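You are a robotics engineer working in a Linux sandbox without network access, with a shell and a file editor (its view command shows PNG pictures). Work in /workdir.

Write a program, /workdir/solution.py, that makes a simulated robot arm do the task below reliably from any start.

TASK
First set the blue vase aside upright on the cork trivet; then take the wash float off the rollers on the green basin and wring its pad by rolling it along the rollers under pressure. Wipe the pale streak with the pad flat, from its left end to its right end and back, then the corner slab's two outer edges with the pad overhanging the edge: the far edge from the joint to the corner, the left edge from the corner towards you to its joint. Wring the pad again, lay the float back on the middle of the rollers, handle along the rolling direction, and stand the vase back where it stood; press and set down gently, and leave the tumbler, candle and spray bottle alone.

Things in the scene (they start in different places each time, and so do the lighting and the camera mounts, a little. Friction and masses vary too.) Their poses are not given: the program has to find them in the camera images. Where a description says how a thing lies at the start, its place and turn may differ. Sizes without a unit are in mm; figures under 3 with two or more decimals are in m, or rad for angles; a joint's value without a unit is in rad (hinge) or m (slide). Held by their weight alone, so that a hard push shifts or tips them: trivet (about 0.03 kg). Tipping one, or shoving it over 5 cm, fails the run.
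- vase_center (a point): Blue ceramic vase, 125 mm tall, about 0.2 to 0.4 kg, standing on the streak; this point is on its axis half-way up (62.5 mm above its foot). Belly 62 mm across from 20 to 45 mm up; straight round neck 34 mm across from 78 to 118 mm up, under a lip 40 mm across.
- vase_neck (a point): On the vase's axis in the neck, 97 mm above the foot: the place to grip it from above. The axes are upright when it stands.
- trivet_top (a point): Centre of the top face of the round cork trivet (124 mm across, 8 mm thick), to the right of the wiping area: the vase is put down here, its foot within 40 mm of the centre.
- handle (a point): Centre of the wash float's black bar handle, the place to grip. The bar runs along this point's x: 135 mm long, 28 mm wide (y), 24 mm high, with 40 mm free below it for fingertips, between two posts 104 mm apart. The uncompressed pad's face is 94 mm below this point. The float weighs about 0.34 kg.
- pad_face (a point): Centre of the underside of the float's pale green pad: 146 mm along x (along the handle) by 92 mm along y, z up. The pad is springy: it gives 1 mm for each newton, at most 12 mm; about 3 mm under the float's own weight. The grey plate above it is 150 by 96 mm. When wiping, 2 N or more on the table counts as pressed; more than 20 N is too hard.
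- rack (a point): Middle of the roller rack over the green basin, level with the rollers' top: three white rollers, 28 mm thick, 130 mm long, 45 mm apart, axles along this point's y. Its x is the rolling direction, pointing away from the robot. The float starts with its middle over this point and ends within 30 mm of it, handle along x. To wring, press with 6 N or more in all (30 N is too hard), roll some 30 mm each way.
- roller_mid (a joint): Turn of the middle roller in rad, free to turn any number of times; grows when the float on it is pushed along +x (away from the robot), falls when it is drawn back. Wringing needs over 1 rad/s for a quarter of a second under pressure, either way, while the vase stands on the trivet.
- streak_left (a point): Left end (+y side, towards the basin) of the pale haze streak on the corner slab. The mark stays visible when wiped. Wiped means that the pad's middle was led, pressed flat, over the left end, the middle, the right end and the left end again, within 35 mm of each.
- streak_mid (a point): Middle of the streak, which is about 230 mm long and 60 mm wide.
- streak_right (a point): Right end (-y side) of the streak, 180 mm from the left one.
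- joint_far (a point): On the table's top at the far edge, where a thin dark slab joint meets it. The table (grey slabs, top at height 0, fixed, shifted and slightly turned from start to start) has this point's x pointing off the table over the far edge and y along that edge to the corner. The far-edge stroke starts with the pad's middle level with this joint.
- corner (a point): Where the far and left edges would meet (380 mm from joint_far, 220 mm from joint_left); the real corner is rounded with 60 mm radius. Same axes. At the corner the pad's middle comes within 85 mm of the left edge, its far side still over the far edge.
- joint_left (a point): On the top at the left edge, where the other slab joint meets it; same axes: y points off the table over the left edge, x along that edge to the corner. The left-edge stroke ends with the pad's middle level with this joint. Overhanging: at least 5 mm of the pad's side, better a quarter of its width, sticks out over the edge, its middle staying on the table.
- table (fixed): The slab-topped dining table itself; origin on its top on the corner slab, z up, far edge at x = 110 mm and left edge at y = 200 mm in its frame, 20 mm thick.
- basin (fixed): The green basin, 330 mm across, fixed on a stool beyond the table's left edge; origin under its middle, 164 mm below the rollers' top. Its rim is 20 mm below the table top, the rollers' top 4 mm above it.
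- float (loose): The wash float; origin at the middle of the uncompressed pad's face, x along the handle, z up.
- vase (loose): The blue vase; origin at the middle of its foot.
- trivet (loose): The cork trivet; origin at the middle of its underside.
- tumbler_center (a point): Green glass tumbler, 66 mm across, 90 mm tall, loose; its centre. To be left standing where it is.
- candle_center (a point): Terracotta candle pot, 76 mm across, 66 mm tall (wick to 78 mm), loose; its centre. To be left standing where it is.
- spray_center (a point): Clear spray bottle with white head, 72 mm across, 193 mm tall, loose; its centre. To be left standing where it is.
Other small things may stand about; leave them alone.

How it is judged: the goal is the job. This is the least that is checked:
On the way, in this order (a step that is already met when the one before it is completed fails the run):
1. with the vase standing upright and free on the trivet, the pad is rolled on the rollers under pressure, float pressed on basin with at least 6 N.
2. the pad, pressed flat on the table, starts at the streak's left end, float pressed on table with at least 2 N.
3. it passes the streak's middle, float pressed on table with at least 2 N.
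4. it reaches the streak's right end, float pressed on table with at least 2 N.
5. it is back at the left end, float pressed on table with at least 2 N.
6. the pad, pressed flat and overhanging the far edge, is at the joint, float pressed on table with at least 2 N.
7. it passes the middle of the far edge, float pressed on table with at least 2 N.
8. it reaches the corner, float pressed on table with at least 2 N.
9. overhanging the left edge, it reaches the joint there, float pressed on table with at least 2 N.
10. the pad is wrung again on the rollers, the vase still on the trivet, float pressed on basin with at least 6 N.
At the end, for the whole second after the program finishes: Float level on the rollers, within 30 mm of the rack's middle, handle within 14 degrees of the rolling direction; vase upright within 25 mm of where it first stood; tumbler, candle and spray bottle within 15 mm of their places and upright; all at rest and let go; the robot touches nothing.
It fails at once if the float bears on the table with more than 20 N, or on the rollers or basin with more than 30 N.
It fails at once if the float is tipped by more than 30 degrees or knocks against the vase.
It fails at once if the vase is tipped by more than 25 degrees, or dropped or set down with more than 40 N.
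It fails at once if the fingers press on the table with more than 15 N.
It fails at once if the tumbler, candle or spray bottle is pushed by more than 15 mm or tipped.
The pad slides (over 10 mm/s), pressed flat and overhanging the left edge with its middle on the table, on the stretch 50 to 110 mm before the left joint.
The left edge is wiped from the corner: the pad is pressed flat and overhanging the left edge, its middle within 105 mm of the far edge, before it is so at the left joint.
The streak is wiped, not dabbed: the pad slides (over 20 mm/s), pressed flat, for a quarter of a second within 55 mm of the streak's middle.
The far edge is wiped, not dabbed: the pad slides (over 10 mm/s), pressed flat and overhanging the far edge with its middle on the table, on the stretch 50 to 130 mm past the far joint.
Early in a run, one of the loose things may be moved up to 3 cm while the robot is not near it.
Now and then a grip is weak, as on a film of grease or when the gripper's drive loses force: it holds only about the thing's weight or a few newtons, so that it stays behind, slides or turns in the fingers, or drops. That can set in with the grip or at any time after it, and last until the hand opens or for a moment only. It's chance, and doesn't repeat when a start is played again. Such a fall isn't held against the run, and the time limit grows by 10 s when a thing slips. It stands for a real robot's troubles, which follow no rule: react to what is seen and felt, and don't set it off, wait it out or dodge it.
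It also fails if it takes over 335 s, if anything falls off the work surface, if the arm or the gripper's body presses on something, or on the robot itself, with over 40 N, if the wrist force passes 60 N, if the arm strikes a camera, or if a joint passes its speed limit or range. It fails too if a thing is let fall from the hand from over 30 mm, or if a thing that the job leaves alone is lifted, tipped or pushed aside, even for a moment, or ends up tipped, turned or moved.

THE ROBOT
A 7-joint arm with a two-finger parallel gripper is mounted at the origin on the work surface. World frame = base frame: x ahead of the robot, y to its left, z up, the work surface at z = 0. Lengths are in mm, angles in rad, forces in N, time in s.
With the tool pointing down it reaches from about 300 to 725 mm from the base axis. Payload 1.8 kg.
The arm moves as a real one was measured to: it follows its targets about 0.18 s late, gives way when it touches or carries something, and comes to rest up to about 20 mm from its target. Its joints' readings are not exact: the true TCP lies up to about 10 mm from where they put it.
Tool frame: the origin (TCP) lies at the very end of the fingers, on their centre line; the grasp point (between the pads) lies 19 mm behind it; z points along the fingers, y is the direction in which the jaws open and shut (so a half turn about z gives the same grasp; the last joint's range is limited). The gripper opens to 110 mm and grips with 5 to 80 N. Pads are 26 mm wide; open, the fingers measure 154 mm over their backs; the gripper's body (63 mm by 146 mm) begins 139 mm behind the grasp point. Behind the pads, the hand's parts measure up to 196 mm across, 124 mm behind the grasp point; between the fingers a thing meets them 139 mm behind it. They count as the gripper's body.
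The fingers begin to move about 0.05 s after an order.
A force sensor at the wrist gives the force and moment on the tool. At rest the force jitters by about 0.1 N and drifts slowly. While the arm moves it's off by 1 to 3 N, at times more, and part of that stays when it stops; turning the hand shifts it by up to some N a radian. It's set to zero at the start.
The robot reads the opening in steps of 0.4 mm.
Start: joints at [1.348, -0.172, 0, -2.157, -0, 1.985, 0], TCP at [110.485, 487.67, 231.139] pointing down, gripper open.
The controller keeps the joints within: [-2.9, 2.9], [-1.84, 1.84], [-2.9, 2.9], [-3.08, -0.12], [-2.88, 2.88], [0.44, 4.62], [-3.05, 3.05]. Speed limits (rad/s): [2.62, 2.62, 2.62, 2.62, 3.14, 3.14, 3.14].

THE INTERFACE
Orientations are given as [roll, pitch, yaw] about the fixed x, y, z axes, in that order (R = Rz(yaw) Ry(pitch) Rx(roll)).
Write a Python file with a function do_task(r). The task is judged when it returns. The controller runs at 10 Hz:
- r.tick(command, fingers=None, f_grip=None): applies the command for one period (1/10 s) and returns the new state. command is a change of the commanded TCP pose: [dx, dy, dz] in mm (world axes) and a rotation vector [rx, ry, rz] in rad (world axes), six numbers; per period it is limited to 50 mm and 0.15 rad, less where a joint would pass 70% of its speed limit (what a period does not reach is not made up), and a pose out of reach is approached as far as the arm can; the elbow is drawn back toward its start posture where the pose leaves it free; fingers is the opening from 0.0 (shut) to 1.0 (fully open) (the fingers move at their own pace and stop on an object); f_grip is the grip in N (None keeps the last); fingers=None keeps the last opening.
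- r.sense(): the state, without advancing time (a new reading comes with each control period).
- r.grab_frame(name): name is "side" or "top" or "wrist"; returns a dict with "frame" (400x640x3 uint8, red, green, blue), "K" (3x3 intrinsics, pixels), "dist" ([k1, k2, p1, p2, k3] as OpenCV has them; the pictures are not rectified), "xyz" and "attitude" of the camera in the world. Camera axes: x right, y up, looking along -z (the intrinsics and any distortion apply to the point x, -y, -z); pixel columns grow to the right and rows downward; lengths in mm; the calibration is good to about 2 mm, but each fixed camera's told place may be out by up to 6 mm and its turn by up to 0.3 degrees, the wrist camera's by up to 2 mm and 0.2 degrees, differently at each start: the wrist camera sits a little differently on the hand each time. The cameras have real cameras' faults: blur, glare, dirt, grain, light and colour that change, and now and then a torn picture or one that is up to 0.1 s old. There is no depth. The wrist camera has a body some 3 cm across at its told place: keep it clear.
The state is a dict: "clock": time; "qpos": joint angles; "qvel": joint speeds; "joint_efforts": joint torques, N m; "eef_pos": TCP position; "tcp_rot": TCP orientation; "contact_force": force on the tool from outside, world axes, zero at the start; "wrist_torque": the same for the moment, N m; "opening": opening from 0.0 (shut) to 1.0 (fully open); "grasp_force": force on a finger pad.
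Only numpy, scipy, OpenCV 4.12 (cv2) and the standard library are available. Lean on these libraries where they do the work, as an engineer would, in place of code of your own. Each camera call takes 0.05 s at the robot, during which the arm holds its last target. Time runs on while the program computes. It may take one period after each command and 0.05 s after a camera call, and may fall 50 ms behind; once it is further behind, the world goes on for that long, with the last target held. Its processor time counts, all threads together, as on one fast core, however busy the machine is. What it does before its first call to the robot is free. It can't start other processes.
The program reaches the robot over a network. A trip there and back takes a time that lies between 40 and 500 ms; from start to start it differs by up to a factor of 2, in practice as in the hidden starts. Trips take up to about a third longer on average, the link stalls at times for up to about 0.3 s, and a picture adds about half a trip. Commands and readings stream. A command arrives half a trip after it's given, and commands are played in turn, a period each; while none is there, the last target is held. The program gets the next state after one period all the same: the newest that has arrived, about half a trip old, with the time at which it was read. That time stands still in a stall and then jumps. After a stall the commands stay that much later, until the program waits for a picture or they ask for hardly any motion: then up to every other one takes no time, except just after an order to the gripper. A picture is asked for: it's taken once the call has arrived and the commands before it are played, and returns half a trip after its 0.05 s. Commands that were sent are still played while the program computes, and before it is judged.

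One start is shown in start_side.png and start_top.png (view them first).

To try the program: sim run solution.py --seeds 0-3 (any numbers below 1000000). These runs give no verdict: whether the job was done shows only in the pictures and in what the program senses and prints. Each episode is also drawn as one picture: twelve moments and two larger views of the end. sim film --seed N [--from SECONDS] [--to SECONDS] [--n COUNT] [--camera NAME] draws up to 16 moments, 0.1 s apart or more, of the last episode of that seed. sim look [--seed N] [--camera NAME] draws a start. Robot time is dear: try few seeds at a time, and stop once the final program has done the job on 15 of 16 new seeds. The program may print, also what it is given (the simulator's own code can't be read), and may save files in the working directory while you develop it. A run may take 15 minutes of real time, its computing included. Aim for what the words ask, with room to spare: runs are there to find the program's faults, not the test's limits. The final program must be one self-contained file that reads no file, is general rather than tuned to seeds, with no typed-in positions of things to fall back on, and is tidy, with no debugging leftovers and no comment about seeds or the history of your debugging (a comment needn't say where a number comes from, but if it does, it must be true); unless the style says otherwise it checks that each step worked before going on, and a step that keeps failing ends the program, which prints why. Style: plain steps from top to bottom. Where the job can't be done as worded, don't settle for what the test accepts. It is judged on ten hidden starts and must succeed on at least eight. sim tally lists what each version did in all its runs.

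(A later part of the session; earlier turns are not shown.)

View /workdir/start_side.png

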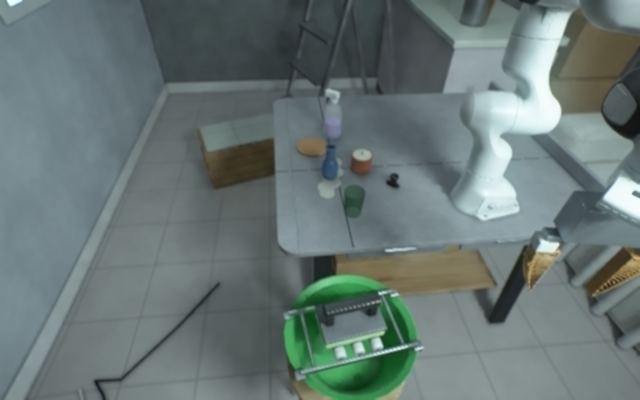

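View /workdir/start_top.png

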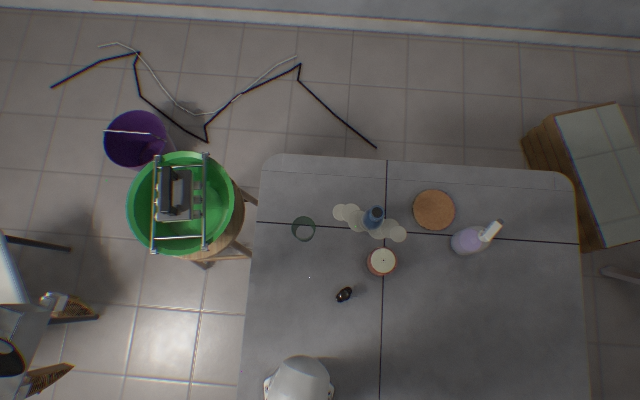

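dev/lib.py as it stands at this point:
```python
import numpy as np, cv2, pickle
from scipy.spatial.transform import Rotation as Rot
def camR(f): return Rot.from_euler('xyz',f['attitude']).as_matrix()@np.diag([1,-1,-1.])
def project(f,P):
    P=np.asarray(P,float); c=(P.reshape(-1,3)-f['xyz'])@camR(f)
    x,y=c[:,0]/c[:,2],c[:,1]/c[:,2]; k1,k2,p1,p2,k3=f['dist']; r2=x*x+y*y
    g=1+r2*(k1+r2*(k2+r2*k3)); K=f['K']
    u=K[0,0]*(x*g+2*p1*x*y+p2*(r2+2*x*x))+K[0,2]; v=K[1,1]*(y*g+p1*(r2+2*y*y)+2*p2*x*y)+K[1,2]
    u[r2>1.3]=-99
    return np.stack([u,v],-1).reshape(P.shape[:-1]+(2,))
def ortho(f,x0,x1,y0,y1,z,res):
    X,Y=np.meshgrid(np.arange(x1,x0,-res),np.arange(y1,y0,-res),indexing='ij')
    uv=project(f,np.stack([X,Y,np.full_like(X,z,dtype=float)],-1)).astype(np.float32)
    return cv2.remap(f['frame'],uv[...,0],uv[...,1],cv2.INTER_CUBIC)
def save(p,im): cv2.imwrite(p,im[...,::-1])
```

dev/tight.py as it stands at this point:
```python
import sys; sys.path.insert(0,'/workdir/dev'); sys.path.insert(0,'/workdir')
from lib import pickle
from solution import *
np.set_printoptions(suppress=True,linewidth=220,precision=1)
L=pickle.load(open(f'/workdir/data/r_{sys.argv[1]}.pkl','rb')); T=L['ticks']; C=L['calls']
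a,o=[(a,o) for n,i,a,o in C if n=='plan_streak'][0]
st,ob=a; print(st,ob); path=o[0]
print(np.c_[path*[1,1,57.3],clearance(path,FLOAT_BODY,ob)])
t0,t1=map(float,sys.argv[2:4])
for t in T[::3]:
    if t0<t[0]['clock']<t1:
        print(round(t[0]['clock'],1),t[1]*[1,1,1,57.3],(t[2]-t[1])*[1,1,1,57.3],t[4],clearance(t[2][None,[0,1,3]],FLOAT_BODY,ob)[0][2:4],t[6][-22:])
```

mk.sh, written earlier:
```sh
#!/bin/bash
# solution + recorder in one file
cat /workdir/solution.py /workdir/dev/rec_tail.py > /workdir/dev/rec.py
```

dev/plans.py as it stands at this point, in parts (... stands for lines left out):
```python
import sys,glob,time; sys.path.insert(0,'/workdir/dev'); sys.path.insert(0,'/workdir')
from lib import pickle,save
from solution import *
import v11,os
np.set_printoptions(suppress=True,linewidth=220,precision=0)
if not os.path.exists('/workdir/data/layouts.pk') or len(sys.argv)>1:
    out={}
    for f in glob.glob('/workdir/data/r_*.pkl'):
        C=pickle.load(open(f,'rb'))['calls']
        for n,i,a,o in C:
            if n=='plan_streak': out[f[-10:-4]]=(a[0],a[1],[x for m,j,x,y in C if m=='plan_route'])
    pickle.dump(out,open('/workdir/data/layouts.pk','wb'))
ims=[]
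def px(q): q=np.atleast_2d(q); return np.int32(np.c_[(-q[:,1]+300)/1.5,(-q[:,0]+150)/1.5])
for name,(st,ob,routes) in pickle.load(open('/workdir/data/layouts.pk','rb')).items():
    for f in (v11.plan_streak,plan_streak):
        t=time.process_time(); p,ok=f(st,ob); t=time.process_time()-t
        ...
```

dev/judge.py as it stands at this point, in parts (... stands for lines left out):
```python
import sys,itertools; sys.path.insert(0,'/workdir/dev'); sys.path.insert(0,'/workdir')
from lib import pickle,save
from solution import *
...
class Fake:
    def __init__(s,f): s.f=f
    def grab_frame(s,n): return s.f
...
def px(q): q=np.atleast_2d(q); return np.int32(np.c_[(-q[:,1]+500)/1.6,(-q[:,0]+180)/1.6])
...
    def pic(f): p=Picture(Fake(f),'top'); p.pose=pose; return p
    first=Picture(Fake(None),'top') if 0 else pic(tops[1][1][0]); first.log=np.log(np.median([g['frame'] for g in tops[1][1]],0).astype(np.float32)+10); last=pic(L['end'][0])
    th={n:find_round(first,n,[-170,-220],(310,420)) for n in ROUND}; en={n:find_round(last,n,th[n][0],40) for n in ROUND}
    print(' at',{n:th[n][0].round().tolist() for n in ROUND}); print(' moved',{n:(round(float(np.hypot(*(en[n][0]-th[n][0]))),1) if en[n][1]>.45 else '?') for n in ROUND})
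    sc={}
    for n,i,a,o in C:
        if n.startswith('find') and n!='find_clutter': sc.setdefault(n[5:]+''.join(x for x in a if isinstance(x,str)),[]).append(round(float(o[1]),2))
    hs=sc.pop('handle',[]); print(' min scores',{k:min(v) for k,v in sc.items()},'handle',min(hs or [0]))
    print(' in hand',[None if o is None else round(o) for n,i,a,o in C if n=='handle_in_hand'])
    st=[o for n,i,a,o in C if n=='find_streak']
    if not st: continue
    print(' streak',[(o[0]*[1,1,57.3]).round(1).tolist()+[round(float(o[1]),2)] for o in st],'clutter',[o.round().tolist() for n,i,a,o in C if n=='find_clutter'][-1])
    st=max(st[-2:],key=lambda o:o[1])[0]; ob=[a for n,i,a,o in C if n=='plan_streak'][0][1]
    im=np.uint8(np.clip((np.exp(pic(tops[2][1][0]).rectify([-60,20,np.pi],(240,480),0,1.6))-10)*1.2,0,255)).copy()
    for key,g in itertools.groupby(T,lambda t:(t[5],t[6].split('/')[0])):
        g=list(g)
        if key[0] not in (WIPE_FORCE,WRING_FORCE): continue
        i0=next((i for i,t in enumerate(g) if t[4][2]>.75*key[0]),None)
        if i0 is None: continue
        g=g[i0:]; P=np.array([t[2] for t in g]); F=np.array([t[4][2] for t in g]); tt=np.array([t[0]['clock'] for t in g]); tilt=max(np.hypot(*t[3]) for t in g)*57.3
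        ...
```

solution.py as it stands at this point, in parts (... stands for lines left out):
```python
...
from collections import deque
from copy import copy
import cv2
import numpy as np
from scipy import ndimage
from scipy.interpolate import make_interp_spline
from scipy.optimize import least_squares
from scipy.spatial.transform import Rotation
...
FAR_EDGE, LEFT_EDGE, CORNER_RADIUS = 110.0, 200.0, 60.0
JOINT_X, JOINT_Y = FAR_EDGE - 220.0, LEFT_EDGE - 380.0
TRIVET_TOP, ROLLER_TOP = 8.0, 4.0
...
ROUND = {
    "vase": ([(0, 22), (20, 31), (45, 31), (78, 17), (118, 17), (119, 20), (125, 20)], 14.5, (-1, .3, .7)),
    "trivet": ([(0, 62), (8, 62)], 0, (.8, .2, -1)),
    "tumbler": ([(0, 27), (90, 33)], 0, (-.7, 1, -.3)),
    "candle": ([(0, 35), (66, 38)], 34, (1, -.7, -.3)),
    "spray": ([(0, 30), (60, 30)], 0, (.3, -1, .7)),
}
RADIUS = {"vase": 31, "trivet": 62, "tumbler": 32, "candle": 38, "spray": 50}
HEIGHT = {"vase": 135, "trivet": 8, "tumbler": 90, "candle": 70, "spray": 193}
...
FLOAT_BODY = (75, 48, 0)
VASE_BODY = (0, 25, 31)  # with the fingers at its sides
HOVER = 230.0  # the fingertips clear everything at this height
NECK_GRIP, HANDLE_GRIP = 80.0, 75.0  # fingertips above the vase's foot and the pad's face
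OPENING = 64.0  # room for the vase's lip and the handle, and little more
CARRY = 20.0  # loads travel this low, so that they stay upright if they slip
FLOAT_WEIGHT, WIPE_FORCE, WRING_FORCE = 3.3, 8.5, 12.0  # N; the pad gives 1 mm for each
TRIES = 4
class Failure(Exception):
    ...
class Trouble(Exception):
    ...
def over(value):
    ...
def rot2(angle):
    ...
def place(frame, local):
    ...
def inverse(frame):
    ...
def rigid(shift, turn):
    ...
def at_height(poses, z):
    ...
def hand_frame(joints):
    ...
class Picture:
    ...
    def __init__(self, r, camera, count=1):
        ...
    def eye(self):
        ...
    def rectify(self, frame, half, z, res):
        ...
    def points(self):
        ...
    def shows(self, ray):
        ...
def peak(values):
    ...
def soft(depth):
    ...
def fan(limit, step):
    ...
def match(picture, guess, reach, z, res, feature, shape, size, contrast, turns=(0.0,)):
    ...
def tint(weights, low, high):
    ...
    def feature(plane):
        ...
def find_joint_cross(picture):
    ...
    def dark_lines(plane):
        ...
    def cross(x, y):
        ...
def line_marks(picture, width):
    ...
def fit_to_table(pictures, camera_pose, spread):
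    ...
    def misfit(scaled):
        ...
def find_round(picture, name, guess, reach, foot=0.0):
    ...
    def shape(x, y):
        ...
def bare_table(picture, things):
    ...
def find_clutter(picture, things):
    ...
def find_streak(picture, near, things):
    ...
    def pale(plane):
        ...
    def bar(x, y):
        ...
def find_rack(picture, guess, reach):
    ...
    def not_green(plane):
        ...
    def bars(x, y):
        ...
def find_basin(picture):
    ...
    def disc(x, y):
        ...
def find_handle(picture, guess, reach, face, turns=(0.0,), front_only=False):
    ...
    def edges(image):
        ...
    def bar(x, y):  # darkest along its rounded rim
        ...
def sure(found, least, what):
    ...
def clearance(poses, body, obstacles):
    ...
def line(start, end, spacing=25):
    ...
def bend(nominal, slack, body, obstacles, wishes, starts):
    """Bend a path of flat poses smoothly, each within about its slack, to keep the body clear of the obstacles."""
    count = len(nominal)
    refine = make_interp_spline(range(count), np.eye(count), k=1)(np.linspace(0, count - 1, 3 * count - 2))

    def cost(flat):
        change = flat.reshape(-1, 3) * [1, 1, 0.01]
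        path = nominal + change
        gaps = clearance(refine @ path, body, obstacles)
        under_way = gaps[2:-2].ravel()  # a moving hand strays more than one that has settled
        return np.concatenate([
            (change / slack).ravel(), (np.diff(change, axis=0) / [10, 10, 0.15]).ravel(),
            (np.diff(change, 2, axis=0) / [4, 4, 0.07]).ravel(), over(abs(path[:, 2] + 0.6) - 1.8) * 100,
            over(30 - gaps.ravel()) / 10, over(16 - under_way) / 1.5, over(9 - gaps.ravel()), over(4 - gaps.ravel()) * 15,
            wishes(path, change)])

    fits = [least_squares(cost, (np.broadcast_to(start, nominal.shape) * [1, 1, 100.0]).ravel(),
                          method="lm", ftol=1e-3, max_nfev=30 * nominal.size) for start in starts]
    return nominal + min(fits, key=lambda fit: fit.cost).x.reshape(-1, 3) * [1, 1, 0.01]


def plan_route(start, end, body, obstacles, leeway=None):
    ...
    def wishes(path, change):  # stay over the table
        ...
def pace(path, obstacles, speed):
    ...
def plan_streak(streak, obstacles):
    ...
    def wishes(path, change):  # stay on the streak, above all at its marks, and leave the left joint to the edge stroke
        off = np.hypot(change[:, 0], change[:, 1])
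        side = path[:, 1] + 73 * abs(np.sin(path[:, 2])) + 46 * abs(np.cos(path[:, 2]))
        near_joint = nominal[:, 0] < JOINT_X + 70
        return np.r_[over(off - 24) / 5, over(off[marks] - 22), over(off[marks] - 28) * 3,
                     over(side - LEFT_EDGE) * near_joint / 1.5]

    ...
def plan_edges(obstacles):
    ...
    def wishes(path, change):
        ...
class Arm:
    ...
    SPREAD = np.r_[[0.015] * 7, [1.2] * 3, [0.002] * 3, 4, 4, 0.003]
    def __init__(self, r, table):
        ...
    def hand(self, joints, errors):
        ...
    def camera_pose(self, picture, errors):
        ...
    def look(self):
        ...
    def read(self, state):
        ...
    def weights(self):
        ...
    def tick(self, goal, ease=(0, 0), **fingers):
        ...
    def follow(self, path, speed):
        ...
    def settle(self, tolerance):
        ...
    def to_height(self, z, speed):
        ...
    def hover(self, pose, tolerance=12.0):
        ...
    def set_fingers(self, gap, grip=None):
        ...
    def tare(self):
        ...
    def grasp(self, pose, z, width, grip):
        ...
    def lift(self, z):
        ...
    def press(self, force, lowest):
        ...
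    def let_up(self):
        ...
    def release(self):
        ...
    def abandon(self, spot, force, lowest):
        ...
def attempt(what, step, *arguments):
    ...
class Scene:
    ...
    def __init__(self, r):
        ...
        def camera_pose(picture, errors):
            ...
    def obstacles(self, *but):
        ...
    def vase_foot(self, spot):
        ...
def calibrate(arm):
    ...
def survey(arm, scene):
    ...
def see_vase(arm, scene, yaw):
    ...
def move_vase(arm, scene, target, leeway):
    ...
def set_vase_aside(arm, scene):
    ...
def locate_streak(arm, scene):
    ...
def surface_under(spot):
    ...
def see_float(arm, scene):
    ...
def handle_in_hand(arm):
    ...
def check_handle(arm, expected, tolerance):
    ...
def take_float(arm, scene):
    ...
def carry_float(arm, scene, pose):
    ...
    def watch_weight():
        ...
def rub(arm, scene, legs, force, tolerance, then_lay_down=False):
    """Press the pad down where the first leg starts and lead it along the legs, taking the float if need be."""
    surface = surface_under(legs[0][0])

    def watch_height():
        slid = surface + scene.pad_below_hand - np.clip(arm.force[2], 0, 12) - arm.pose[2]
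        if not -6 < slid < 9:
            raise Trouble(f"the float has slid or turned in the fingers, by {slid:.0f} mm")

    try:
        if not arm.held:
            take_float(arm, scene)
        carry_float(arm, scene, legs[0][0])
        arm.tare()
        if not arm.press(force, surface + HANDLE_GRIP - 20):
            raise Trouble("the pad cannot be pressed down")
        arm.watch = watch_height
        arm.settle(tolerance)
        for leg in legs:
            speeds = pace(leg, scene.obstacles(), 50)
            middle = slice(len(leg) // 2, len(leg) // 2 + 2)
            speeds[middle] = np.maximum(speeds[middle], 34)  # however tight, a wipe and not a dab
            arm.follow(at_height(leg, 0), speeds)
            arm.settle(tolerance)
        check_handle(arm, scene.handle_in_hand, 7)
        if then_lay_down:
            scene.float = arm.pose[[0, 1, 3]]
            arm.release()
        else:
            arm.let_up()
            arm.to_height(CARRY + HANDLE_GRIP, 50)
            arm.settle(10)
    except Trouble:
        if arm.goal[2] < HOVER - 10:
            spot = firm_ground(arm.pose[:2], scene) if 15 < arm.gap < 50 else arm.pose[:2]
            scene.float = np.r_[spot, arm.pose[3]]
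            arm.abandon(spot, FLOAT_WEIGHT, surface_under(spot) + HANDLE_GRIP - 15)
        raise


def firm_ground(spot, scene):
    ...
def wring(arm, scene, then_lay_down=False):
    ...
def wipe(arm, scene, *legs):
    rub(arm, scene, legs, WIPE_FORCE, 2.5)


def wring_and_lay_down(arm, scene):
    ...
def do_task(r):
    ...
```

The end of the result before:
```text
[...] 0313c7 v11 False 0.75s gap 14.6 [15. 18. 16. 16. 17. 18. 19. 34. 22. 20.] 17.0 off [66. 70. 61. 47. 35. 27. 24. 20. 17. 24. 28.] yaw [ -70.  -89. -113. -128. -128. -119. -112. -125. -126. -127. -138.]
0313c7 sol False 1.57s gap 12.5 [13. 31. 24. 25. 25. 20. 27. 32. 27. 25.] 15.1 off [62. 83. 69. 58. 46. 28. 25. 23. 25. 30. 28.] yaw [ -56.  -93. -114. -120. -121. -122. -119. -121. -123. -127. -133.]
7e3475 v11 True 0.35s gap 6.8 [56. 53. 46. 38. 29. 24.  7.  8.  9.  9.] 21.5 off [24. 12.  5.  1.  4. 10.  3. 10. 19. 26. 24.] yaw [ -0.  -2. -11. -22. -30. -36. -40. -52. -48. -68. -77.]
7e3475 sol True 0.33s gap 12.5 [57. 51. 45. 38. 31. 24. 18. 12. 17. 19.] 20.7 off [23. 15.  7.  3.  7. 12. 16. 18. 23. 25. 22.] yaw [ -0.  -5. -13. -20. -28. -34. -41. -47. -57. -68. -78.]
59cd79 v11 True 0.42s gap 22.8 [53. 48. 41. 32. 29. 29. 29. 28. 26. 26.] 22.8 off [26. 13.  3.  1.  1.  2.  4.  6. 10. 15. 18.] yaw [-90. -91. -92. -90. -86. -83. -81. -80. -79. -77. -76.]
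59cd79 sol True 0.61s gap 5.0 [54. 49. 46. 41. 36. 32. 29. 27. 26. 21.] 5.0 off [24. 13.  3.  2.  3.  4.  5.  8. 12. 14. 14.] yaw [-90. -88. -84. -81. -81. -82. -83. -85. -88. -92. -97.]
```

```bash
cd /workdir && python3 - <<'E'
s=open('solution.py').read()
s=s.replace("""        side = path[:, 1] + 73 * abs(np.sin(path[:, 2])) + 46 * abs(np.cos(path[:, 2]))
""","""        side = path[:, 1] + np.hypot([np.sin(path[:, 2]), np.cos(path[:, 2])], 0.05).T @ [73, 46]
""")
open('solution.py','w').write(s)
E
python3 dev/plans.py | grep " sol "
cat > dev/rand.py <<'E'
import sys,time; sys.path.insert(0,'/workdir/dev'); sys.path.insert(0,'/workdir')
from solution import *
import v11
np.set_printoptions(suppress=True,linewidth=220,precision=0)
rng=np.random.default_rng(0); rows=[]
while len(rows)<50:
    st=np.array([rng.uniform(-60,70),rng.uniform(-90,100),rng.uniform(-.4,.4)])
    ob=np.array([[rng.uniform(-210,-95),rng.uniform(-200,120),r] for r in (32,38)]+[[rng.uniform(-120,40),rng.uniform(-460,-260),58]])
    m=place(st,[[0,90],[0,0],[0,-90]]); d=np.linalg.norm(m[:,None]-ob[:,:2],axis=2)-ob[:,2]
    if not 20<d.min()<55 or np.hypot(*(ob[0,:2]-ob[1,:2]))<85: continue
    row=[d.min()]
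    for f in (v11.plan_streak,plan_streak):
        t=time.process_time(); p,ok=f(st,ob); t=time.process_time()-t
        q=np.linspace(p[:-1],p[1:],6).transpose(1,0,2).reshape(-1,3); g=clearance(q,FLOAT_BODY,ob).min(1)
        row+=[ok,g[4:-4].min(),min(g[0],g[-1]),np.hypot(*(p[[0,5,10],:2]-m).T).max(),t*10]
    rows.append(row)
rows=np.array(sorted(rows)); print(rows)
E
python3 dev/rand.py
```

```text
387f04 sol True 0.37s gap 20.6 [51. 47. 38. 32. 30. 28. 26. 24. 22. 21.] 20.8 off [ 1.  0.  0.  2.  4.  7. 10. 13. 16. 18. 19.] yaw [-71. -70. -69. -67. -66. -65. -66. -68. -71. -75. -79.]
56ad34 sol True 0.38s gap 26.5 [27. 30. 32. 33. 33. 33. 31. 28. 29. 29.] 27.0 off [21. 13.  6.  2.  1.  1.  2.  3.  3.  3.  4.] yaw [-89. -87. -85. -83. -81. -80. -78. -76. -73. -71. -69.]
b90b80 sol True 0.15s gap 23.9 [142. 125. 109.  93.  78.  64.  52.  43.  39.  38.] 23.9 off [0. 0. 0. 0. 0. 0. 0. 0. 1. 2. 3.] yaw [-115. -115. -115. -114. -113. -113. -112. -110. -109. -107. -105.]
eeb8fc sol True 1.00s gap 3.8 [24. 21. 18. 17. 17. 18. 19. 15. 16. 17.] 3.8 off [17. 20. 21. 21. 21. 23. 32. 41. 43. 40. 33.] yaw [ -82.  -87.  -92.  -97. -100.  -99.  -95.  -88.  -80.  -69.  -55.]
2e238c sol True 0.73s gap 3.9 [115.  95.  76.  57.  42.  31.  28.  28.  25.  17.] 3.9 off [ 1.  1.  0.  1.  2.  5.  9. 15. 22. 28. 31.] yaw [-98. -94. -90. -84. -78. -70. -61. -52. -43. -35. -27.]
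5e81f7 sol True 0.22s gap 7.7 [37. 37. 37. 37. 38. 38. 39. 41. 31. 20.] 7.7 off [ 0.  0.  0.  0.  0.  1.  2.  6. 11. 18. 23.] yaw [-102. -103. -103. -103. -103. -103. -104. -104. -105. -105. -106.]
0313c7 sol False 1.31s gap 12.5 [13. 31. 24. 25. 25. 20. 27. 32. 27. 25.] 15.1 off [62. 83. 69. 58. 46. 28. 25. 23. 25. 30. 28.] yaw [ -56.  -93. -114. -120. -121. -122. -119. -121. -123. -127. -133.]
7e3475 sol True 2.38s gap 13.9 [56. 50. 44. 38. 31. 24. 18. 14. 16. 17.] 22.1 off [24. 16.  7.  2.  6. 11. 16. 22. 27. 27. 24.] yaw [ -0.  -5. -12. -19. -27. -34. -41. -50. -59. -67. -81.]
59cd79 sol True 2.54s gap 8.6 [53. 48. 42. 36. 33. 31. 29. 27. 25. 22.] 8.6 off [25. 15.  7.  2.  1.  3.  6.  9. 12. 14. 14.] yaw [ -90.  -88.  -86.  -84.  -83.  -82.  -83.  -85.  -90.  -96. -104.]
[[21.  1.  4.  6. 33.  2.  1. 14.  4. 31.  4.]
 [21.  0. 16. 15. 56.  4.  0. 22. 13. 54.  6.]
 [22.  1.  7.  7. 33.  3.  1. 13.  4. 30.  4.]
 [24.  1.  5.  6. 31.  3.  1. 15.  4. 28.  4.]
 [24.  1.  6.  7. 32.  4.  1. 10.  4. 29.  3.]
 [24.  1.  7. 11. 32.  4.  1.  5. 11. 29.  7.]
 [25.  0. 15. 15. 56.  5.  0. 14. 13. 47.  9.]
 [27.  1.  7. 14. 29.  3.  1.  7. 25. 29.  2.]
 [27.  1. 13.  7. 28.  3.  1. 15.  5. 26.  4.]
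 [28.  1.  8.  7. 28.  6.  1. 13.  6. 26.  5.]
 [28.  1.  8.  7. 27.  2.  1. 13.  6. 26.  3.]
 [28.  1.  7.  9. 28.  4.  1.  9. 20. 28.  6.]
 [29.  1.  6.  8. 30.  2.  1.  9. 16. 28.  8.]
 [29.  1. 10.  7. 26.  4.  1. 14.  7. 25.  3.]
 [32.  1.  6.  8. 26.  7.  1. 11.  9. 28.  6.]
 [34.  1.  8.  9. 24.  2.  1. 14.  9. 24.  2.]
 [35.  1.  9.  8. 24.  3.  1. 14.  9. 24.  4.]
 [35.  1. 18. 11. 24.  3.  1. 16.  9. 22.  4.]
 [35.  1.  7. 10. 24.  3.  1. 14.  9. 23.  2.]
 [37.  1. 12. 26. 24.  5.  1. 14. 25. 25.  5.]
 [37.  1. 14. 12. 24.  3.  1. 15. 10. 23.  3.]
 [38.  1. 15. 13. 24.  2.  1. 15. 11. 23.  2.]
 [38.  1. 12.  9. 24.  3.  1. 14. 19. 24.  3.]
 [38.  1. 14. 13. 24.  2.  1. 15. 12. 23.  2.]
 [39.  1. 14. 14. 24.  2.  1. 15. 12. 23.  3.]
 [39.  1. 21. 14. 23.  1.  1. 19. 13. 22.  2.]
 [40.  1. 17. 15. 24.  4.  1. 16. 13. 22.  2.]
 [41.  1. 21. 15. 23.  2.  1. 19. 15. 22.  3.]
 [42.  1. 21. 16. 22.  2.  1. 17.  9. 21.  9.]
 [42.  1. 22. 14. 22.  2.  1. 20. 13. 20.  3.]
 [43.  1. 18. 29. 24.  5.  1. 16. 29. 22.  4.]
 [43.  1. 21. 17. 22.  2.  1. 20. 16. 21.  2.]
 [44.  1. 21. 17. 21.  2.  1. 20. 16. 20.  2.]
 [44.  1.  9. 18. 24.  3.  1. 15. 16. 22.  2.]
 [45.  1. 19. 18. 23.  2.  1. 18. 17. 22.  3.]
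 [47.  1. 16. 16. 19.  3.  1. 16. 16. 18.  4.]
 [48.  1. 23. 17. 19.  4.  1. 22. 16. 18.  4.]
 [48.  1. 22. 19. 19.  2.  1. 21. 18. 19.  2.]
 [48.  1. 21. 19. 19.  2.  1. 20. 19. 19.  3.]
 [50.  1. 21. 22. 20.  3.  1. 20. 21. 19.  4.]
 [50.  1. 21. 28. 19.  3.  1. 20. 28. 19.  4.]
 [50.  1. 21. 29. 19.  1.  1. 21. 31. 19.  3.]
 [51.  1. 20. 27. 19.  2.  1. 20. 26. 19.  5.]
 [52.  1. 24. 19. 16.  3.  1. 23. 19. 15.  3.]
 [52.  1. 23. 20. 16.  2.  1. 22. 20. 16.  2.]
 [53.  1. 22. 29. 18.  3.  1. 21. 31. 17.  4.]
 [53.  1. 21. 26. 18.  2.  1. 20. 24. 17.  3.]
 [53.  1. 21. 21. 18.  2.  1. 20. 21. 19.  2.]
 [54.  1.  8.  7. 33.  2.  1. 12.  5. 25.  2.]
 [54.  1. 22.  8. 17.  3.  1. 21. 15. 16.  6.]]
```

```bash
cd /workdir && python3 - <<'E'
s=open('solution.py').read()
a=s.index("        gaps = clearance(refine @ path"); b=s.index("    fits = [least_squares(cost")
s=s[:a]+'''        gaps = clearance(refine @ path, body, obstacles).ravel()
        return np.r_[(change / slack).ravel(), (np.diff(change, axis=0) / [10, 10, 0.15]).ravel(),
                     (np.diff(change, 2, axis=0) / [4, 4, 0.07]).ravel(),
                     over(30 - gaps) / 9, over(16 - gaps) / 1.3, over(4 - gaps) * 15,
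                     over(abs(path[:, 2] + 0.6) - 1.8) * 100, wishes(path, change)]

'''+s[b:]
open('solution.py','w').write(s)
E
python3 dev/plans.py | grep " sol "; python3 dev/rand.py | head -32
cat > dev/routes.py <<'E'
import sys,time; sys.path.insert(0,'/workdir/dev'); sys.path.insert(0,'/workdir')
from lib import pickle
from solution import *
import v11
np.set_printoptions(suppress=True,linewidth=220,precision=0)
for name,(st,ob,routes) in pickle.load(open('/workdir/data/layouts.pk','rb')).items():
    out=[]
    for f in (v11,sys.modules['solution']):
        t=time.process_time(); o=[]
        for a in routes:
            p=f.plan_route(*a); q=np.linspace(p[:-1],p[1:],6).reshape(-1,3)
            o.append(round(clearance(q,a[2],a[3]).min()))
        e=f.plan_edges(ob); o.append((round(clearance(e,FLOAT_BODY,ob).min()),round(abs(e-f.plan_edges(ob+[[-2000,0,0]]))[:,:2].max())))
        out.append(f'{o} {time.process_time()-t:.1f}s')
    print(name,*out,sep='   ')
E
python3 dev/routes.py
```

```text
387f04 sol True 0.46s gap 21.9 [51. 47. 38. 32. 30. 28. 27. 25. 23. 22.] 22.2 off [ 1.  0.  1.  2.  4.  7. 11. 14. 17. 19. 20.] yaw [-71. -70. -69. -67. -66. -65. -66. -68. -71. -75. -79.]
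56ad34 sol True 0.26s gap 26.8 [27. 30. 32. 33. 33. 32. 31. 28. 29. 29.] 27.3 off [22. 13.  6.  2.  1.  1.  2.  3.  3.  4.  4.] yaw [-89. -87. -85. -83. -81. -79. -78. -76. -73. -71. -69.]
b90b80 sol True 0.19s gap 24.4 [142. 125. 109.  93.  78.  64.  52.  43.  39.  38.] 24.4 off [0. 0. 0. 0. 0. 0. 0. 0. 1. 2. 3.] yaw [-115. -115. -115. -114. -113. -113. -111. -110. -109. -107. -105.]
eeb8fc sol True 0.86s gap 3.8 [25. 22. 20. 19. 18. 19. 19. 15. 16. 20.] 3.8 off [19. 21. 23. 23. 22. 23. 33. 42. 44. 42. 33.] yaw [ -82.  -87.  -92.  -97. -101. -101.  -96.  -88.  -80.  -68.  -55.]
2e238c sol True 0.71s gap 3.9 [115.  95.  76.  57.  42.  31.  28.  29.  28.  21.] 3.9 off [ 1.  1.  0.  0.  2.  5.  9. 16. 24. 31. 31.] yaw [-98. -94. -90. -85. -78. -70. -62. -53. -44. -35. -27.]
5e81f7 sol True 0.31s gap 20.2 [36. 37. 38. 37. 34. 25. 24. 30. 26. 27.] 20.2 off [ 1.  0.  1.  3.  5.  7.  7.  8.  9. 11. 14.] yaw [-103. -101.  -99.  -97.  -93.  -87.  -78.  -66.  -55.  -44.  -34.]
0313c7 sol False 1.45s gap 12.6 [13. 31. 24. 26. 26. 21. 27. 32. 28. 27.] 16.2 off [62. 83. 69. 58. 46. 28. 25. 23. 25. 32. 28.] yaw [ -56.  -93. -115. -121. -121. -123. -120. -121. -122. -126. -135.]
7e3475 sol True 0.58s gap 12.2 [56. 49. 44. 37. 30. 24. 19. 15. 18. 19.] 12.2 off [24. 16.  8.  3.  6. 12. 18. 26. 34. 36. 27.] yaw [ -0.  -6. -13. -21. -28. -33. -37. -40. -45. -50. -57.]
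59cd79 sol True 3.26s gap 15.5 [53. 47. 41. 35. 32. 30. 29. 27. 25. 22.] 15.5 off [25. 15.  6.  1.  2.  4.  6. 10. 13. 15. 15.] yaw [ -90.  -89.  -87.  -86.  -84.  -83.  -84.  -87.  -93. -102. -111.]
[[21.  1.  4.  6. 33.  3.  1. 14.  4. 31.  7.]
 [21.  0. 16. 15. 56.  6.  0. 24. 13. 54. 10.]
 [22.  1.  7.  7. 33.  4.  1. 14.  4. 30.  4.]
 [24.  1.  5.  6. 31.  6.  1. 16.  4. 28.  5.]
 [24.  1.  6.  7. 32.  4.  1. 11.  4. 29.  7.]
 [24.  1.  7. 11. 32.  4.  1.  5. 14. 29.  7.]
 [25.  0. 15. 15. 56.  7.  0. 14. 13. 47. 11.]
 [27.  1.  7. 14. 29.  5.  1.  7. 25. 29.  5.]
 [27.  1. 13.  7. 28.  3.  1. 17.  7. 28.  4.]
 [28.  1.  8.  7. 28.  6.  1. 16.  8. 28. 10.]
 [28.  1.  8.  7. 27.  4.  1. 16.  8. 28.  8.]
 [28.  1.  7.  9. 28.  5.  1.  9. 21. 29.  5.]
 [29.  1.  6.  8. 30.  2.  1. 10. 15. 28.  7.]
 [29.  1. 10.  7. 26.  4.  1. 16.  9. 28.  5.]
 [32.  1.  6.  8. 26.  7.  1. 11. 13. 28.  8.]
 [34.  1.  8.  9. 24.  4.  1. 15. 12. 26.  5.]
 [35.  1.  9.  8. 24.  4.  1. 16. 12. 26.  4.]
 [35.  1. 18. 11. 24.  4.  1. 18. 12. 25.  4.]
 [35.  1.  7. 10. 24.  5.  1. 15. 13. 26.  4.]
 [37.  1. 12. 26. 24.  6.  1. 14. 25. 25.  4.]
 [37.  1. 14. 12. 24.  3.  1. 16. 13. 25.  6.]
 [38.  1. 15. 13. 24.  3.  1. 16. 14. 24.  4.]
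 [38.  1. 12.  9. 24.  3.  1. 15. 20. 25.  4.]
 [38.  1. 14. 13. 24.  4.  1. 16. 14. 24.  5.]
 [39.  1. 14. 14. 24.  4.  1. 16. 14. 24.  6.]
 [39.  1. 21. 14. 23.  2.  1. 20. 14. 23.  3.]
 [40.  1. 17. 15. 24.  5.  1. 17. 15. 23.  5.]
 [41.  1. 21. 15. 23.  4.  1. 20. 15. 22.  3.]
 [42.  1. 21. 16. 22.  2.  1. 20. 16. 22. 10.]
 [42.  1. 22. 14. 22.  3.  1. 22. 16. 22.  4.]
 [43.  1. 18. 29. 24.  5.  1. 17. 29. 22.  3.]
 [43.  1. 21. 17. 22.  3.  1. 20. 17. 22.  3.]
387f04   [22, 302, 52, 42, 43, 18, (43, 0)] 4.7s   [25, 302, 52, 40, 43, 18, (43, 0)] 4.8s
56ad34   [29, 273, 26, 26, 26, 29, (26, 2)] 1.1s   [29, 273, 26, 26, 26, 29, (27, 2)] 1.3s
b61dc1   [29, 293, 143, 96, 52, 29, (52, 0)] 3.6s   [29, 293, 143, 96, 52, 29, (52, 0)] 3.6s
b90b80   [21, 337, 337, 125, 90, 78, 25, (78, 0)] 5.2s   [22, 337, 337, 125, 90, 78, 24, (78, 0)] 6.1s
eeb8fc   [19, 338, 24, 24, 112, 21, (72, 0)] 2.1s   [21, 338, 24, 24, 112, 20, (72, 0)] 2.8s
80f8a7   [29, 303, 63, 44, 43, 29, (43, 0)] 3.6s   [29, 303, 63, 44, 43, 28, (43, 0)] 3.5s
2e238c   [55, 329, 106, 78, 70, 59, (70, 0)] 4.5s   [55, 329, 106, 78, 70, 59, (70, 0)] 6.3s
5e81f7   [29, 288, 37, 37, 35, 29, (35, 0)] 3.8s   [29, 288, 37, 37, 35, 29, (35, 0)] 4.5s
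9eec3f   [38, 289, 77, 74, 62, 38, (62, 0)] 5.8s   [38, 289, 77, 74, 62, 38, (62, 0)] 5.4s
0313c7   [24, 296, 5, 5, 48, 24, (18, 5)] 1.9s   [21, 296, 5, 5, 48, 21, (19, 5)] 3.3s
0feb15   [30, 33, 302, 28, 28, 28, 38, 48, 30, (38, 0)] 3.6s   [30, 33, 302, 27, 28, 28, 38, 48, 30, (38, 0)] 3.8s
7e3475   [25, 323, 59, 28, 78, 24, (68, 0)] 3.7s   [25, 323, 59, 28, 78, 25, (68, 0)] 4.5s
c00b42   [48, 239, 48, 59, 69, 21, 46, (21, 5)] 5.1s   [48, 239, 48, 59, 69, 21, 46, (22, 5)] 6.2s
e3c300   [24, 301, 90, 53, 52, 23, (52, 0)] 4.3s   [25, 301, 90, 53, 52, 22, (52, 0)] 4.9s
59cd79   [29, 334, 53, 46, 98, 29, (64, 0)] 3.8s   [28, 334, 53, 45, 98, 29, (64, 0)] 4.7s
0b1ed8   [28, 349, 150, 101, 104, 28, (104, 0)] 2.9s   [28, 349, 150, 92, 104, 27, (104, 0)] 5.3s
Traceback (most recent call last):
  File "/workdir/dev/routes.py", line 11, in <module>
    p=f.plan_route(*a); q=np.linspace(p[:-1],p[1:],6).reshape(-1,3)
TypeError: plan_route() takes from 4 to 5 positional arguments but 6 were given
```

```bash
cd /workdir && python3 - <<'E'
s=open('solution.py').read()
s=s.replace('''    try:
        if not arm.held:
            take_float(arm, scene)
        carry_float(arm, scene, legs[0][0])
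''','''    def for_hand(pad_pose):
        return place(pad_pose, [-scene.handle_in_hand, 0, 0])

    try:
        if not arm.held:
            take_float(arm, scene)
        carry_float(arm, scene, for_hand(legs[0][0]))
''')
s=s.replace("arm.follow(at_height(leg, 0), speeds)","arm.follow(at_height([for_hand(pose) for pose in leg], 0), speeds)")
s=s.replace("rub(arm, scene, legs, WIPE_FORCE, 2.5)","rub(arm, scene, legs, WIPE_FORCE, 2.0)")
open('solution.py','w').write(s)
j=open('dev/judge.py').read()
j=j.replace("g=g[i0:]; P=np.array([t[2] for t in g]);","g=g[i0:]; P=np.array([t[2] for t in g]); sh=np.median([o for n,i,a,o in C if n=='handle_in_hand' and o is not None]); P[:,0]+=sh*np.cos(P[:,3]); P[:,1]+=sh*np.sin(P[:,3]);")
open('dev/judge.py','w').write(j)
E
awk 'length>120' solution.py; dev/mk.sh; sim run dev/rec.py --seeds 102,21 | tee dev/r.log; python3 dev/judge.py $(grep saved dev/r.log | awk '{print $2}'); sim tally | tail -2; python3 dev/tight.py eeb8fc 88 114
```

```text
seed 102: ran (194.82 s, 3.56 s of it while the program computed)
  peaks (forces smoothed over 0.04 s; joint_speed as a share of its limit): {'wrist_N': 12.18, 'joint_speed': 0.39}
  printed:
    Done.
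    saved eeb8fc
seed 21: ran (187.82 s, 5.67 s of it while the program computed)
  peaks (forces smoothed over 0.04 s; joint_speed as a share of its limit): {'wrist_N': 11.53, 'joint_speed': 0.4}
  printed:
    Done.
    saved 2e238c
seed 21 drawn, picture: /workdir/pics/film_39_21.png
seed 102 drawn, picture: /workdir/pics/film_39_102.png
2 run
===== eeb8fc t 192
 at {'vase': [-56.0, -110.0], 'trivet': [40.0, -387.0], 'tumbler': [-108.0, -187.0], 'candle': [-131.0, -20.0], 'spray': [-73.0, -391.0]}
 moved {'vase': '?', 'trivet': 0.1, 'tumbler': 2.2, 'candle': 0.2, 'spray': 1.3}
 min scores {'joint_cross': 0.68, 'rack': 0.77, 'basin': 0.77, 'roundvase': 0.84, 'roundtrivet': 0.58, 'roundtumbler': 0.9, 'roundcandle': 0.87, 'roundspray': 0.82, 'streak': 0.87} handle 0.47
 in hand [5, 5, 4, 5, 4, 4, 4, 5]
 streak [[-55.1, -68.8, -7.2, 0.88], [-56.9, -73.0, -9.5, 0.87]] clutter []
 wring t=71 F 9.4..13.7 slid -1.2..0.1 tilt 1.5 gap 334 roll -33..34 v -59..49
 wipe t=91 F 6.6..10.0 slid -1.3..0.7 tilt 1.1 gap 2 L 17 M 30 R 31 L 17 | left: inset 180 overhang -101 from joint 83
 wipe t=120 F 6.7..10.0 slid -1.4..0.3 tilt 1.2 gap 72 start 1 far inset 18..28 left inset 19..25 end 0
 wring_an t=150 F 9.3..14.0 slid -1.7..0.2 tilt 1.6 gap 335 roll -35..33 v -59..37
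 carry float: gap 24 z 14..26 Fz max 0.6 | vase: gap 21 z 16..26 home err 4.1 on trivet 12.0 float [-4.8  1.4  0.3]
===== 2e238c t 185
 at {'vase': [-73.0, -178.0], 'trivet': [-132.0, -305.0], 'tumbler': [-210.0, 31.0], 'candle': [-308.0, -242.0], 'spray': [18.0, -381.0]}
 moved {'vase': '?', 'trivet': 4.6, 'tumbler': 0.2, 'candle': 0.5, 'spray': '?'}
 min scores {'joint_cross': 0.63, 'rack': 0.7, 'basin': 0.7, 'roundvase': 0.77, 'roundtrivet': 0.59, 'roundtumbler': 0.87, 'roundcandle': 0.89, 'roundspray': 0.94, 'streak': 0.8} handle 0.46
 in hand [-1, -2, -1, -2, -2, -1, -2, -1]
 streak [[-53.4, -151.2, -28.0, 0.85], [-54.0, -149.6, -29.1, 0.8]] clutter [[-288.0, -111.0, 19.0]]
 wring t=66 F 9.5..13.6 slid -2.1..-0.8 tilt 1.2 gap 324 roll -34..31 v -53..41
 wipe t=90 F 6.6..9.8 slid -2.9..-1.1 tilt 0.8 gap 6 L 1 M 2 R 30 L 2 | left: inset 272 overhang -192 from joint 100
 wipe t=116 F 6.6..9.6 slid -2.2..-0.9 tilt 1.0 gap 69 start -0 far inset 19..29 left inset 22..24 end 2
 wring_an t=145 F 9.1..12.8 slid -2.0..-0.8 tilt 1.1 gap 324 roll -33..31 v -51..37
 carry float: gap 70 z 10..27 Fz max 0.5 | vase: gap 76 z 18..25 home err 2.4 on trivet 5.6 float [ 2.  -4.2  0.1]
version 12, dev/rec.py: 2 runs, on seeds 21,102; peak wrist force 12 N, highest fall 1 mm, largest shift of a thing to be left alone 4 mm
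The program as it stands hasn't run.
[-55.1 -68.8  -0.1] [[  52.8 -374.    31. ]
 [  38.  -385.5   58. ]
 [-108.2 -187.6   32. ]
 [-131.5  -20.2   38. ]
 [ -72.7 -391.    50. ]]
[[ -25.    20.1  -81.9  295.2  277.4  102.8   25.1  280.2]
 [ -24.7    1.5  -86.8  273.3  256.8   86.3   21.8  265. ]
 [ -25.4  -16.9  -92.2  251.3  234.3   70.6   19.9  250.6]
 [ -27.8  -34.4  -97.3  231.6  214.    56.    18.7  234.5]
 [ -31.2  -49.9 -100.7  215.8  197.5   42.5   18.1  217.9]
 [ -32.9  -62.9 -100.7  203.5  184.9   29.6   18.8  204.8]
 [ -27.6  -73.6  -96.3  193.4  175.6   19.1   23.2  195.5]
 [ -21.2  -87.1  -88.6  183.5  166.8   15.5   22.7  177.9]
 [ -20.5 -105.5  -81.2  170.6  152.6   19.2   17.3  154.7]
 [ -25.7 -122.7  -69.4  156.9  135.4   20.    22.   133.5]
 [ -39.4 -139.7  -55.2  139.3  115.3    3.8   37.7  116.5]]
88.2 [-25.7  24.6  95.  -81.9] [-2.1  2.5  0.3  0.6] [-0.2 -0.6  0.3] [108.4  23.7] rub/carry_float/settle
88.6 [-25.7  24.6  92.9 -81.9] [-1.2  1.6  2.3  0.5] [ 0.1 -0.   0.1] [107.9  24.4] wipe/rub/press
88.9 [-25.7  24.6  86.5 -81.9] [-0.5  1.   8.6  0.4] [-0.   0.1  0.1] [107.5  24.9] wipe/rub/press
89.2 [-25.7  24.6  80.3 -81.9] [-1.2 -0.2 11.8  0.3] [0.2 0.3 0.1] [106.2  24.1] wipe/rub/press
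89.5 [-25.7  24.6  74.  -81.9] [-2.9 -1.7 14.   0.1] [0.1 0.1 0.2] [104.2  22. ] wipe/rub/press
89.8 [-25.7  24.6  67.9 -81.9] [-3.8 -2.  16.4  0. ] [ 0.1 -0.   0.2] [103.7  21.1] wipe/rub/press
90.0 [-25.7  24.6  61.6 -81.9] [-3.  -1.2 17.5 -0.2] [0.1 0.1 0.3] [104.7  21.9] wipe/rub/press
90.4 [-25.7  24.6  56.  -81.9] [-2.4 -1.1 16.9 -0.5] [-0.  -0.1  1.5] [105.   22.3] wipe/rub/press
90.7 [-25.7  24.6  52.1 -81.9] [-2.3 -1.5 18.7 -0.7] [-0.5 -0.6  3.8] [104.8  22.3] wipe/rub/press
91.0 [-25.7  24.6  50.  -81.9] [-2.1 -1.6 18.4 -0.8] [-0.9 -0.9  6. ] [104.8  22.5] wipe/rub/press
91.3 [-25.7  24.6  49.2 -81.9] [-2.  -1.6 18.  -0.7] [-1.2 -1.2  7.6] [104.8  22.6] wipe/rub/settle
91.5 [-25.6  22.4  49.  -82.5] [-2.   0.6 17.6 -0.1] [-1.2 -1.4  8.3] [104.8  22.7] wipe/rub/follow
91.9 [-25.2  13.2  49.2 -84.9] [-2.2 10.1 17.3  2.5] [-1.2 -1.2  8.7] [105.1  22.9] wipe/rub/follow
92.2 [-25.    2.1  49.3 -88. ] [-2.1 20.8 17.2  5.1] [-1.3 -0.   8.8] [104.9  23. ] wipe/rub/follow
92.5 [-25.2  -8.6  49.4 -91.1] [ 2.  24.6 18.   6.4] [-0.7  2.1  8.6] [100.   25.2] wipe/rub/follow
92.8 [-26.  -19.1  49.3 -94.2] [ 6.1 27.3 18.7  7. ] [0.3 2.6 8.3] [94.4 26.9] wipe/rub/follow
93.1 [-27.2 -29.4  49.  -97.2] [ 8.8 27.7 19.3  6.8] [1.3 3.1 8. ] [86.6 27. ] wipe/rub/follow
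93.4 [-29.2 -39.6  48.2 -99.4] [10.7 29.6 20.   6.5] [2.  2.8 7.6] [79.8 26.4] wipe/rub/follow
93.7 [ -30.9  -49.8   47.7 -100.7] [12.1 30.  20.6  5.2] [1.7 2.8 7.8] [71.5 26.2] wipe/rub/follow
94.0 [ -31.4  -59.9   47.3 -100.1] [12.  31.6 20.9  3. ] [1.5 2.5 8. ] [64.2 26.3] wipe/rub/follow
94.3 [-27.1 -69.1  47.2 -96.3] [ 5.7 31.  20.1 -1.8] [1.7 2.8 8.4] [54.9 25.6] wipe/rub/follow
94.5 [-23.6 -77.3  47.6 -91.6] [ 1.1 32.3 19.2 -6.2] [1.2 3.3 9.2] [47.9 25.3] wipe/rub/follow
94.9 [-21.3 -85.7  48.  -87.4] [-2.5 30.  18.8 -6.7] [0.9 3.6 9. ] [36.1 24. ] wipe/rub/follow
95.2 [-21.2 -94.6  48.2 -83.8] [-3.7 29.8 18.6 -7.4] [0.8 3.2 8.7] [27.3 21.5] wipe/rub/follow
95.5 [ -21.7 -102.4   48.6  -80.3] [-5.  26.1 18.1 -8.8] [1.  3.4 8.9] [17.6 18. ] wipe/rub/follow
95.8 [ -23.4 -107.3   48.8  -77. ] [-4.6 20.6 17.7 -9.9] [0.4 3.4 8.8] [11.2 13.7] wipe/rub/follow
96.1 [ -25.1 -112.2   49.2  -73.7] [ -3.2  19.1  17.2 -10.2] [0.2 3.3 9. ] [10.8  9.6] wipe/rub/follow
96.4 [ -26.8 -117.1   49.5  -70.4] [ -1.3  19.1  16.7 -10. ] [-0.1  3.4  9. ] [13.9  7. ] wipe/rub/follow
96.7 [ -29.7 -121.3   49.9  -67.1] [ 2.1 16.9 16.4 -9.6] [-0.5  3.6  9. ] [17.5  7.7] wipe/rub/follow
97.0 [ -33.1 -125.3   50.2  -63.8] [ 5.8 13.2 16.3 -9.5] [-0.3  3.3  8.8] [19.1 11.9] wipe/rub/follow
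97.3 [ -36.4 -129.3   50.2  -60.6] [ 8.3 12.5 16.5 -9.8] [0.5 3.2 8.4] [19.2 15.5] wipe/rub/follow
97.6 [ -39.7 -133.3   50.2  -57.4] [10.6 12.2 16.5 -9.8] [0.5 3.2 8.6] [18.6 20.2] wipe/rub/follow
97.9 [ -41.8 -135.7   50.2  -55.4] [11.4 10.1 16.4 -8.6] [0.4 3.2 8.6] [17.1 26.1] wipe/rub/follow
98.2 [ -42.  -136.    50.2  -55.2] [10.5  6.1 16.5 -6. ] [0.5 2.9 8.5] [15.  31.4] wipe/rub/settle
98.5 [ -42.  -136.    50.2  -55.2] [ 9.9  4.  16.5 -4.7] [0.6 2.7 8.4] [13.7 33.6] wipe/rub/settle
98.8 [ -42.  -136.    50.1  -55.2] [ 9.7  3.4 16.5 -4.2] [0.7 2.4 8.4] [13.3 34.2] wipe/rub/settle
99.0 [ -42.  -136.    50.   -55.2] [ 9.   2.4 16.4 -3.3] [1.3 2.4 8.5] [12.3 35.1] wipe/rub/settle
99.4 [ -42.  -136.    50.3  -55.2] [ 7.1  0.3 16.1 -1.5] [1.8 2.5 8.9] [ 9.7 36.5] wipe/rub/settle
99.6 [ -42.  -136.    50.2  -55.2] [ 5.7 -0.6 16.5 -0.7] [2.6 2.1 8.4] [ 8.2 36.8] wipe/rub/settle
100.0 [ -42.  -136.    49.9  -55.2] [ 3.2 -1.9 17.1  0.3] [2.7 1.8 8.1] [ 5.4 36.6] wipe/rub/settle
100.3 [ -42.  -136.    49.5  -55.2] [ 0.5 -2.6 17.5  0.3] [2.5 1.1 7.9] [ 2.7 35.6] wipe/rub/settle
100.6 [ -42.  -136.    49.   -55.2] [-0.7 -2.7 17.9  0.3] [2.7 0.8 7.9] [ 1.7 35. ] wipe/rub/settle
100.8 [ -42.  -136.    48.7  -55.2] [-0.9 -2.7 18.2  0.4] [2.5 0.4 8. ] [ 1.6 34.9] wipe/rub/settle
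101.2 [ -42.  -136.    48.3  -55.2] [-0.9 -2.6 18.6  0.4] [ 2.6 -0.1  8. ] [ 1.6 34.9] wipe/rub/settle
101.5 [ -42.  -136.    47.9  -55.2] [-0.8 -2.6 19.   0.4] [ 2.6 -0.5  8. ] [ 1.6 34.9] wipe/rub/settle
101.8 [ -42.  -136.    47.6  -55.2] [-0.8 -2.6 19.3  0.4] [ 2.6 -0.9  8.1] [ 1.7 34.8] wipe/rub/settle
102.1 [ -42.  -136.    47.2  -55.2] [-0.8 -2.5 19.7  0.4] [ 2.5 -1.2  8.1] [ 1.7 34.8] wipe/rub/settle
102.4 [ -42.  -136.    46.9  -55.2] [-0.8 -2.5 20.   0.4] [ 2.4 -1.5  8.1] [ 1.7 34.8] wipe/rub/settle
102.7 [ -41.9 -135.9   46.7  -55.2] [-0.8 -2.5 20.2  0.5] [ 2.5 -1.9  8.2] [ 1.8 34.8] wipe/rub/follow
103.0 [ -40.7 -134.4   46.5  -56.4] [-2.3 -3.8 20.3  1.7] [ 2.4 -2.   8.3] [ 1.8 34.5] wipe/rub/follow
103.3 [ -37.6 -130.7   46.6  -59.5] [-5.8 -6.9 19.8  4.7] [ 1.7 -2.   8.7] [ 1.8 33.8] wipe/rub/follow
103.6 [ -34.2 -126.7   47.   -62.7] [-9.5 -9.1 18.7  6.8] [ 0.5 -2.1  9.2] [ 2.4 31.9] wipe/rub/follow
103.9 [ -30.9 -122.8   48.1  -65.9] [-12.1  -9.6  17.4   7. ] [-0.9 -2.2  9.9] [ 4.3 28.7] wipe/rub/follow
104.2 [ -27.6 -118.8   49.1  -69.1] [-14.5 -10.2  16.4   7.2] [-1.5 -2.3  9.8] [ 5.9 25. ] wipe/rub/follow
104.5 [ -24.7 -110.9   49.9  -74.6] [-16.5 -14.8  15.7   9.8] [-1.7 -2.3  9.5] [ 7.  20.9] wipe/rub/follow
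104.8 [ -21.7 -102.6   50.5  -80.2] [-17.5 -19.2  16.4  12.5] [-1.8 -2.2  9.1] [ 8.7 16. ] wipe/rub/follow
105.1 [-21.2 -93.8  50.5 -84.1] [-14.  -20.9  16.6  12.2] [-2.  -2.1  8.4] [12.  9.] wipe/rub/follow
105.4 [-21.3 -85.   50.1 -87.7] [ -8.4 -21.9  17.3  11.1] [-1.9 -1.9  7.9] [15.1  7.2] wipe/rub/follow
105.7 [-23.8 -76.7  49.8 -92. ] [ -0.9 -22.9  17.3  11.6] [-1.6 -2.   8.2] [17.1 10.8] wipe/rub/follow
105.9 [-27.4 -68.5  49.7 -96.5] [  5.5 -24.7  17.5  13.1] [-1.4 -2.3  8.2] [17.4 15.5] wipe/rub/follow
106.3 [ -31.7  -59.1   49.2 -100.4] [ 11.7 -25.4  18.   12.2] [-1.3 -2.2  7.8] [18.1 23.4] wipe/rub/follow
106.6 [ -30.8  -49.    48.7 -100.7] [ 12.1 -27.6  18.5   7.5] [-0.5 -1.8  7.7] [21.8 29.8] wipe/rub/follow
106.9 [-29.  -38.8  48.1 -99.3] [ 10.1 -28.8  18.    2.2] [-0.3 -2.1  8.1] [28.7 31.6] wipe/rub/follow
107.2 [-27.1 -28.7  48.6 -97. ] [  7.9 -32.2  17.   -0.4] [-0.  -2.7  9.2] [34.6 30.6] wipe/rub/follow
107.5 [-25.9 -18.1  49.2 -93.9] [  5.1 -32.7  16.6  -2.4] [ 0.4 -3.   9.3] [42.5 27.5] wipe/rub/follow
107.8 [-25.2  -7.2  49.5 -90.7] [  1.3 -31.2  16.8  -4.2] [ 0.5 -2.9  9. ] [52.1 22.8] wipe/rub/follow
108.0 [-25.    4.1  49.6 -87.4] [ -1.6 -32.6  16.8  -6.4] [ 0.7 -3.   8.6] [60.  19.3] wipe/rub/follow
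108.4 [-25.3  16.2  49.8 -84.1] [ -4.1 -30.7  16.6  -8.1] [ 0.3 -2.8  8.7] [71.7 15.8] wipe/rub/follow
108.7 [-25.6  23.8  50.1 -82.1] [ -4.6 -26.1  16.1  -8.6] [ 0.3 -3.1  9. ] [82.6 15.1] wipe/rub/follow
109.0 [-25.7  24.6  50.2 -81.9] [ -4.2 -16.4  15.9  -6.1] [ 0.4 -3.6  8.6] [91.6 16.6] wipe/rub/settle
109.3 [-25.7  24.6  50.4 -81.9] [-3.5 -8.5 16.  -3.3] [ 0.1 -3.2  8.7] [98.4 19. ] wipe/rub/settle
109.5 [-25.7  24.6  50.4 -81.9] [-3.2 -6.9 16.  -2.4] [-0.  -2.2  8.5] [99.7 19.9] wipe/rub/settle
109.9 [-25.7  24.6  50.4 -81.9] [-3.  -6.  16.  -1.7] [-0.3 -2.1  8.6] [100.5  20.6] wipe/rub/settle
110.2 [-25.7  24.6  50.4 -81.9] [-2.4 -3.8 16.2 -0.8] [-0.1 -2.2  8.4] [102.6  21.8] wipe/rub/settle
110.5 [-25.7  24.6  50.2 -81.9] [-1.9 -0.8 16.5 -0. ] [ 0.2 -1.9  8.2] [105.5  23.1] wipe/rub/settle
111.4 [-25.7  24.6  62.8 -81.9] [-1.7  0.7  4.   0.4] [-0.2 -1.5  8.2] [106.8  23.8] wipe/rub/let_up
111.7 [-25.7  24.6  65.5 -81.9] [-1.7  0.6  1.4  0.4] [-0.2 -1.3  8.1] [106.8  23.8] e/rub/to_height/follow
112.0 [-25.7  24.6  76.6 -81.9] [-0.6  0.1 -7.8  0.1] [-1.2  0.1  7. ] [106.7  24.6] e/rub/to_height/follow
112.3 [-25.7  24.6  89.5 -81.9] [  0.5  -0.2 -18.8   0. ] [-1.6  0.4  5.5] [106.7  25.6] e/rub/to_height/follow
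112.6 [-25.7  24.6  94.8 -81.9] [  2.2  -0.8 -17.8  -0. ] [-0.5  0.3  2.2] [106.8  27.2] e/rub/to_height/follow
112.9 [-25.7  24.6  95.  -81.9] [  0.2  -0.4 -10.1   0. ] [0.2 0.1 0.1] [106.5  25.3] wipe/rub/settle
113.2 [-25.7  24.6  95.  -81.9] [-1.3  0.3 -6.8  0.1] [-0.1 -0.1  0. ] [106.6  23.9] wipe/rub/settle
114.0 [-24.8  22.8  95.  -81.9] [-2.5  2.2 -4.7  0.2] [0.2 0.1 0. ] [106.6  23.7] rub/carry_float/follow
```

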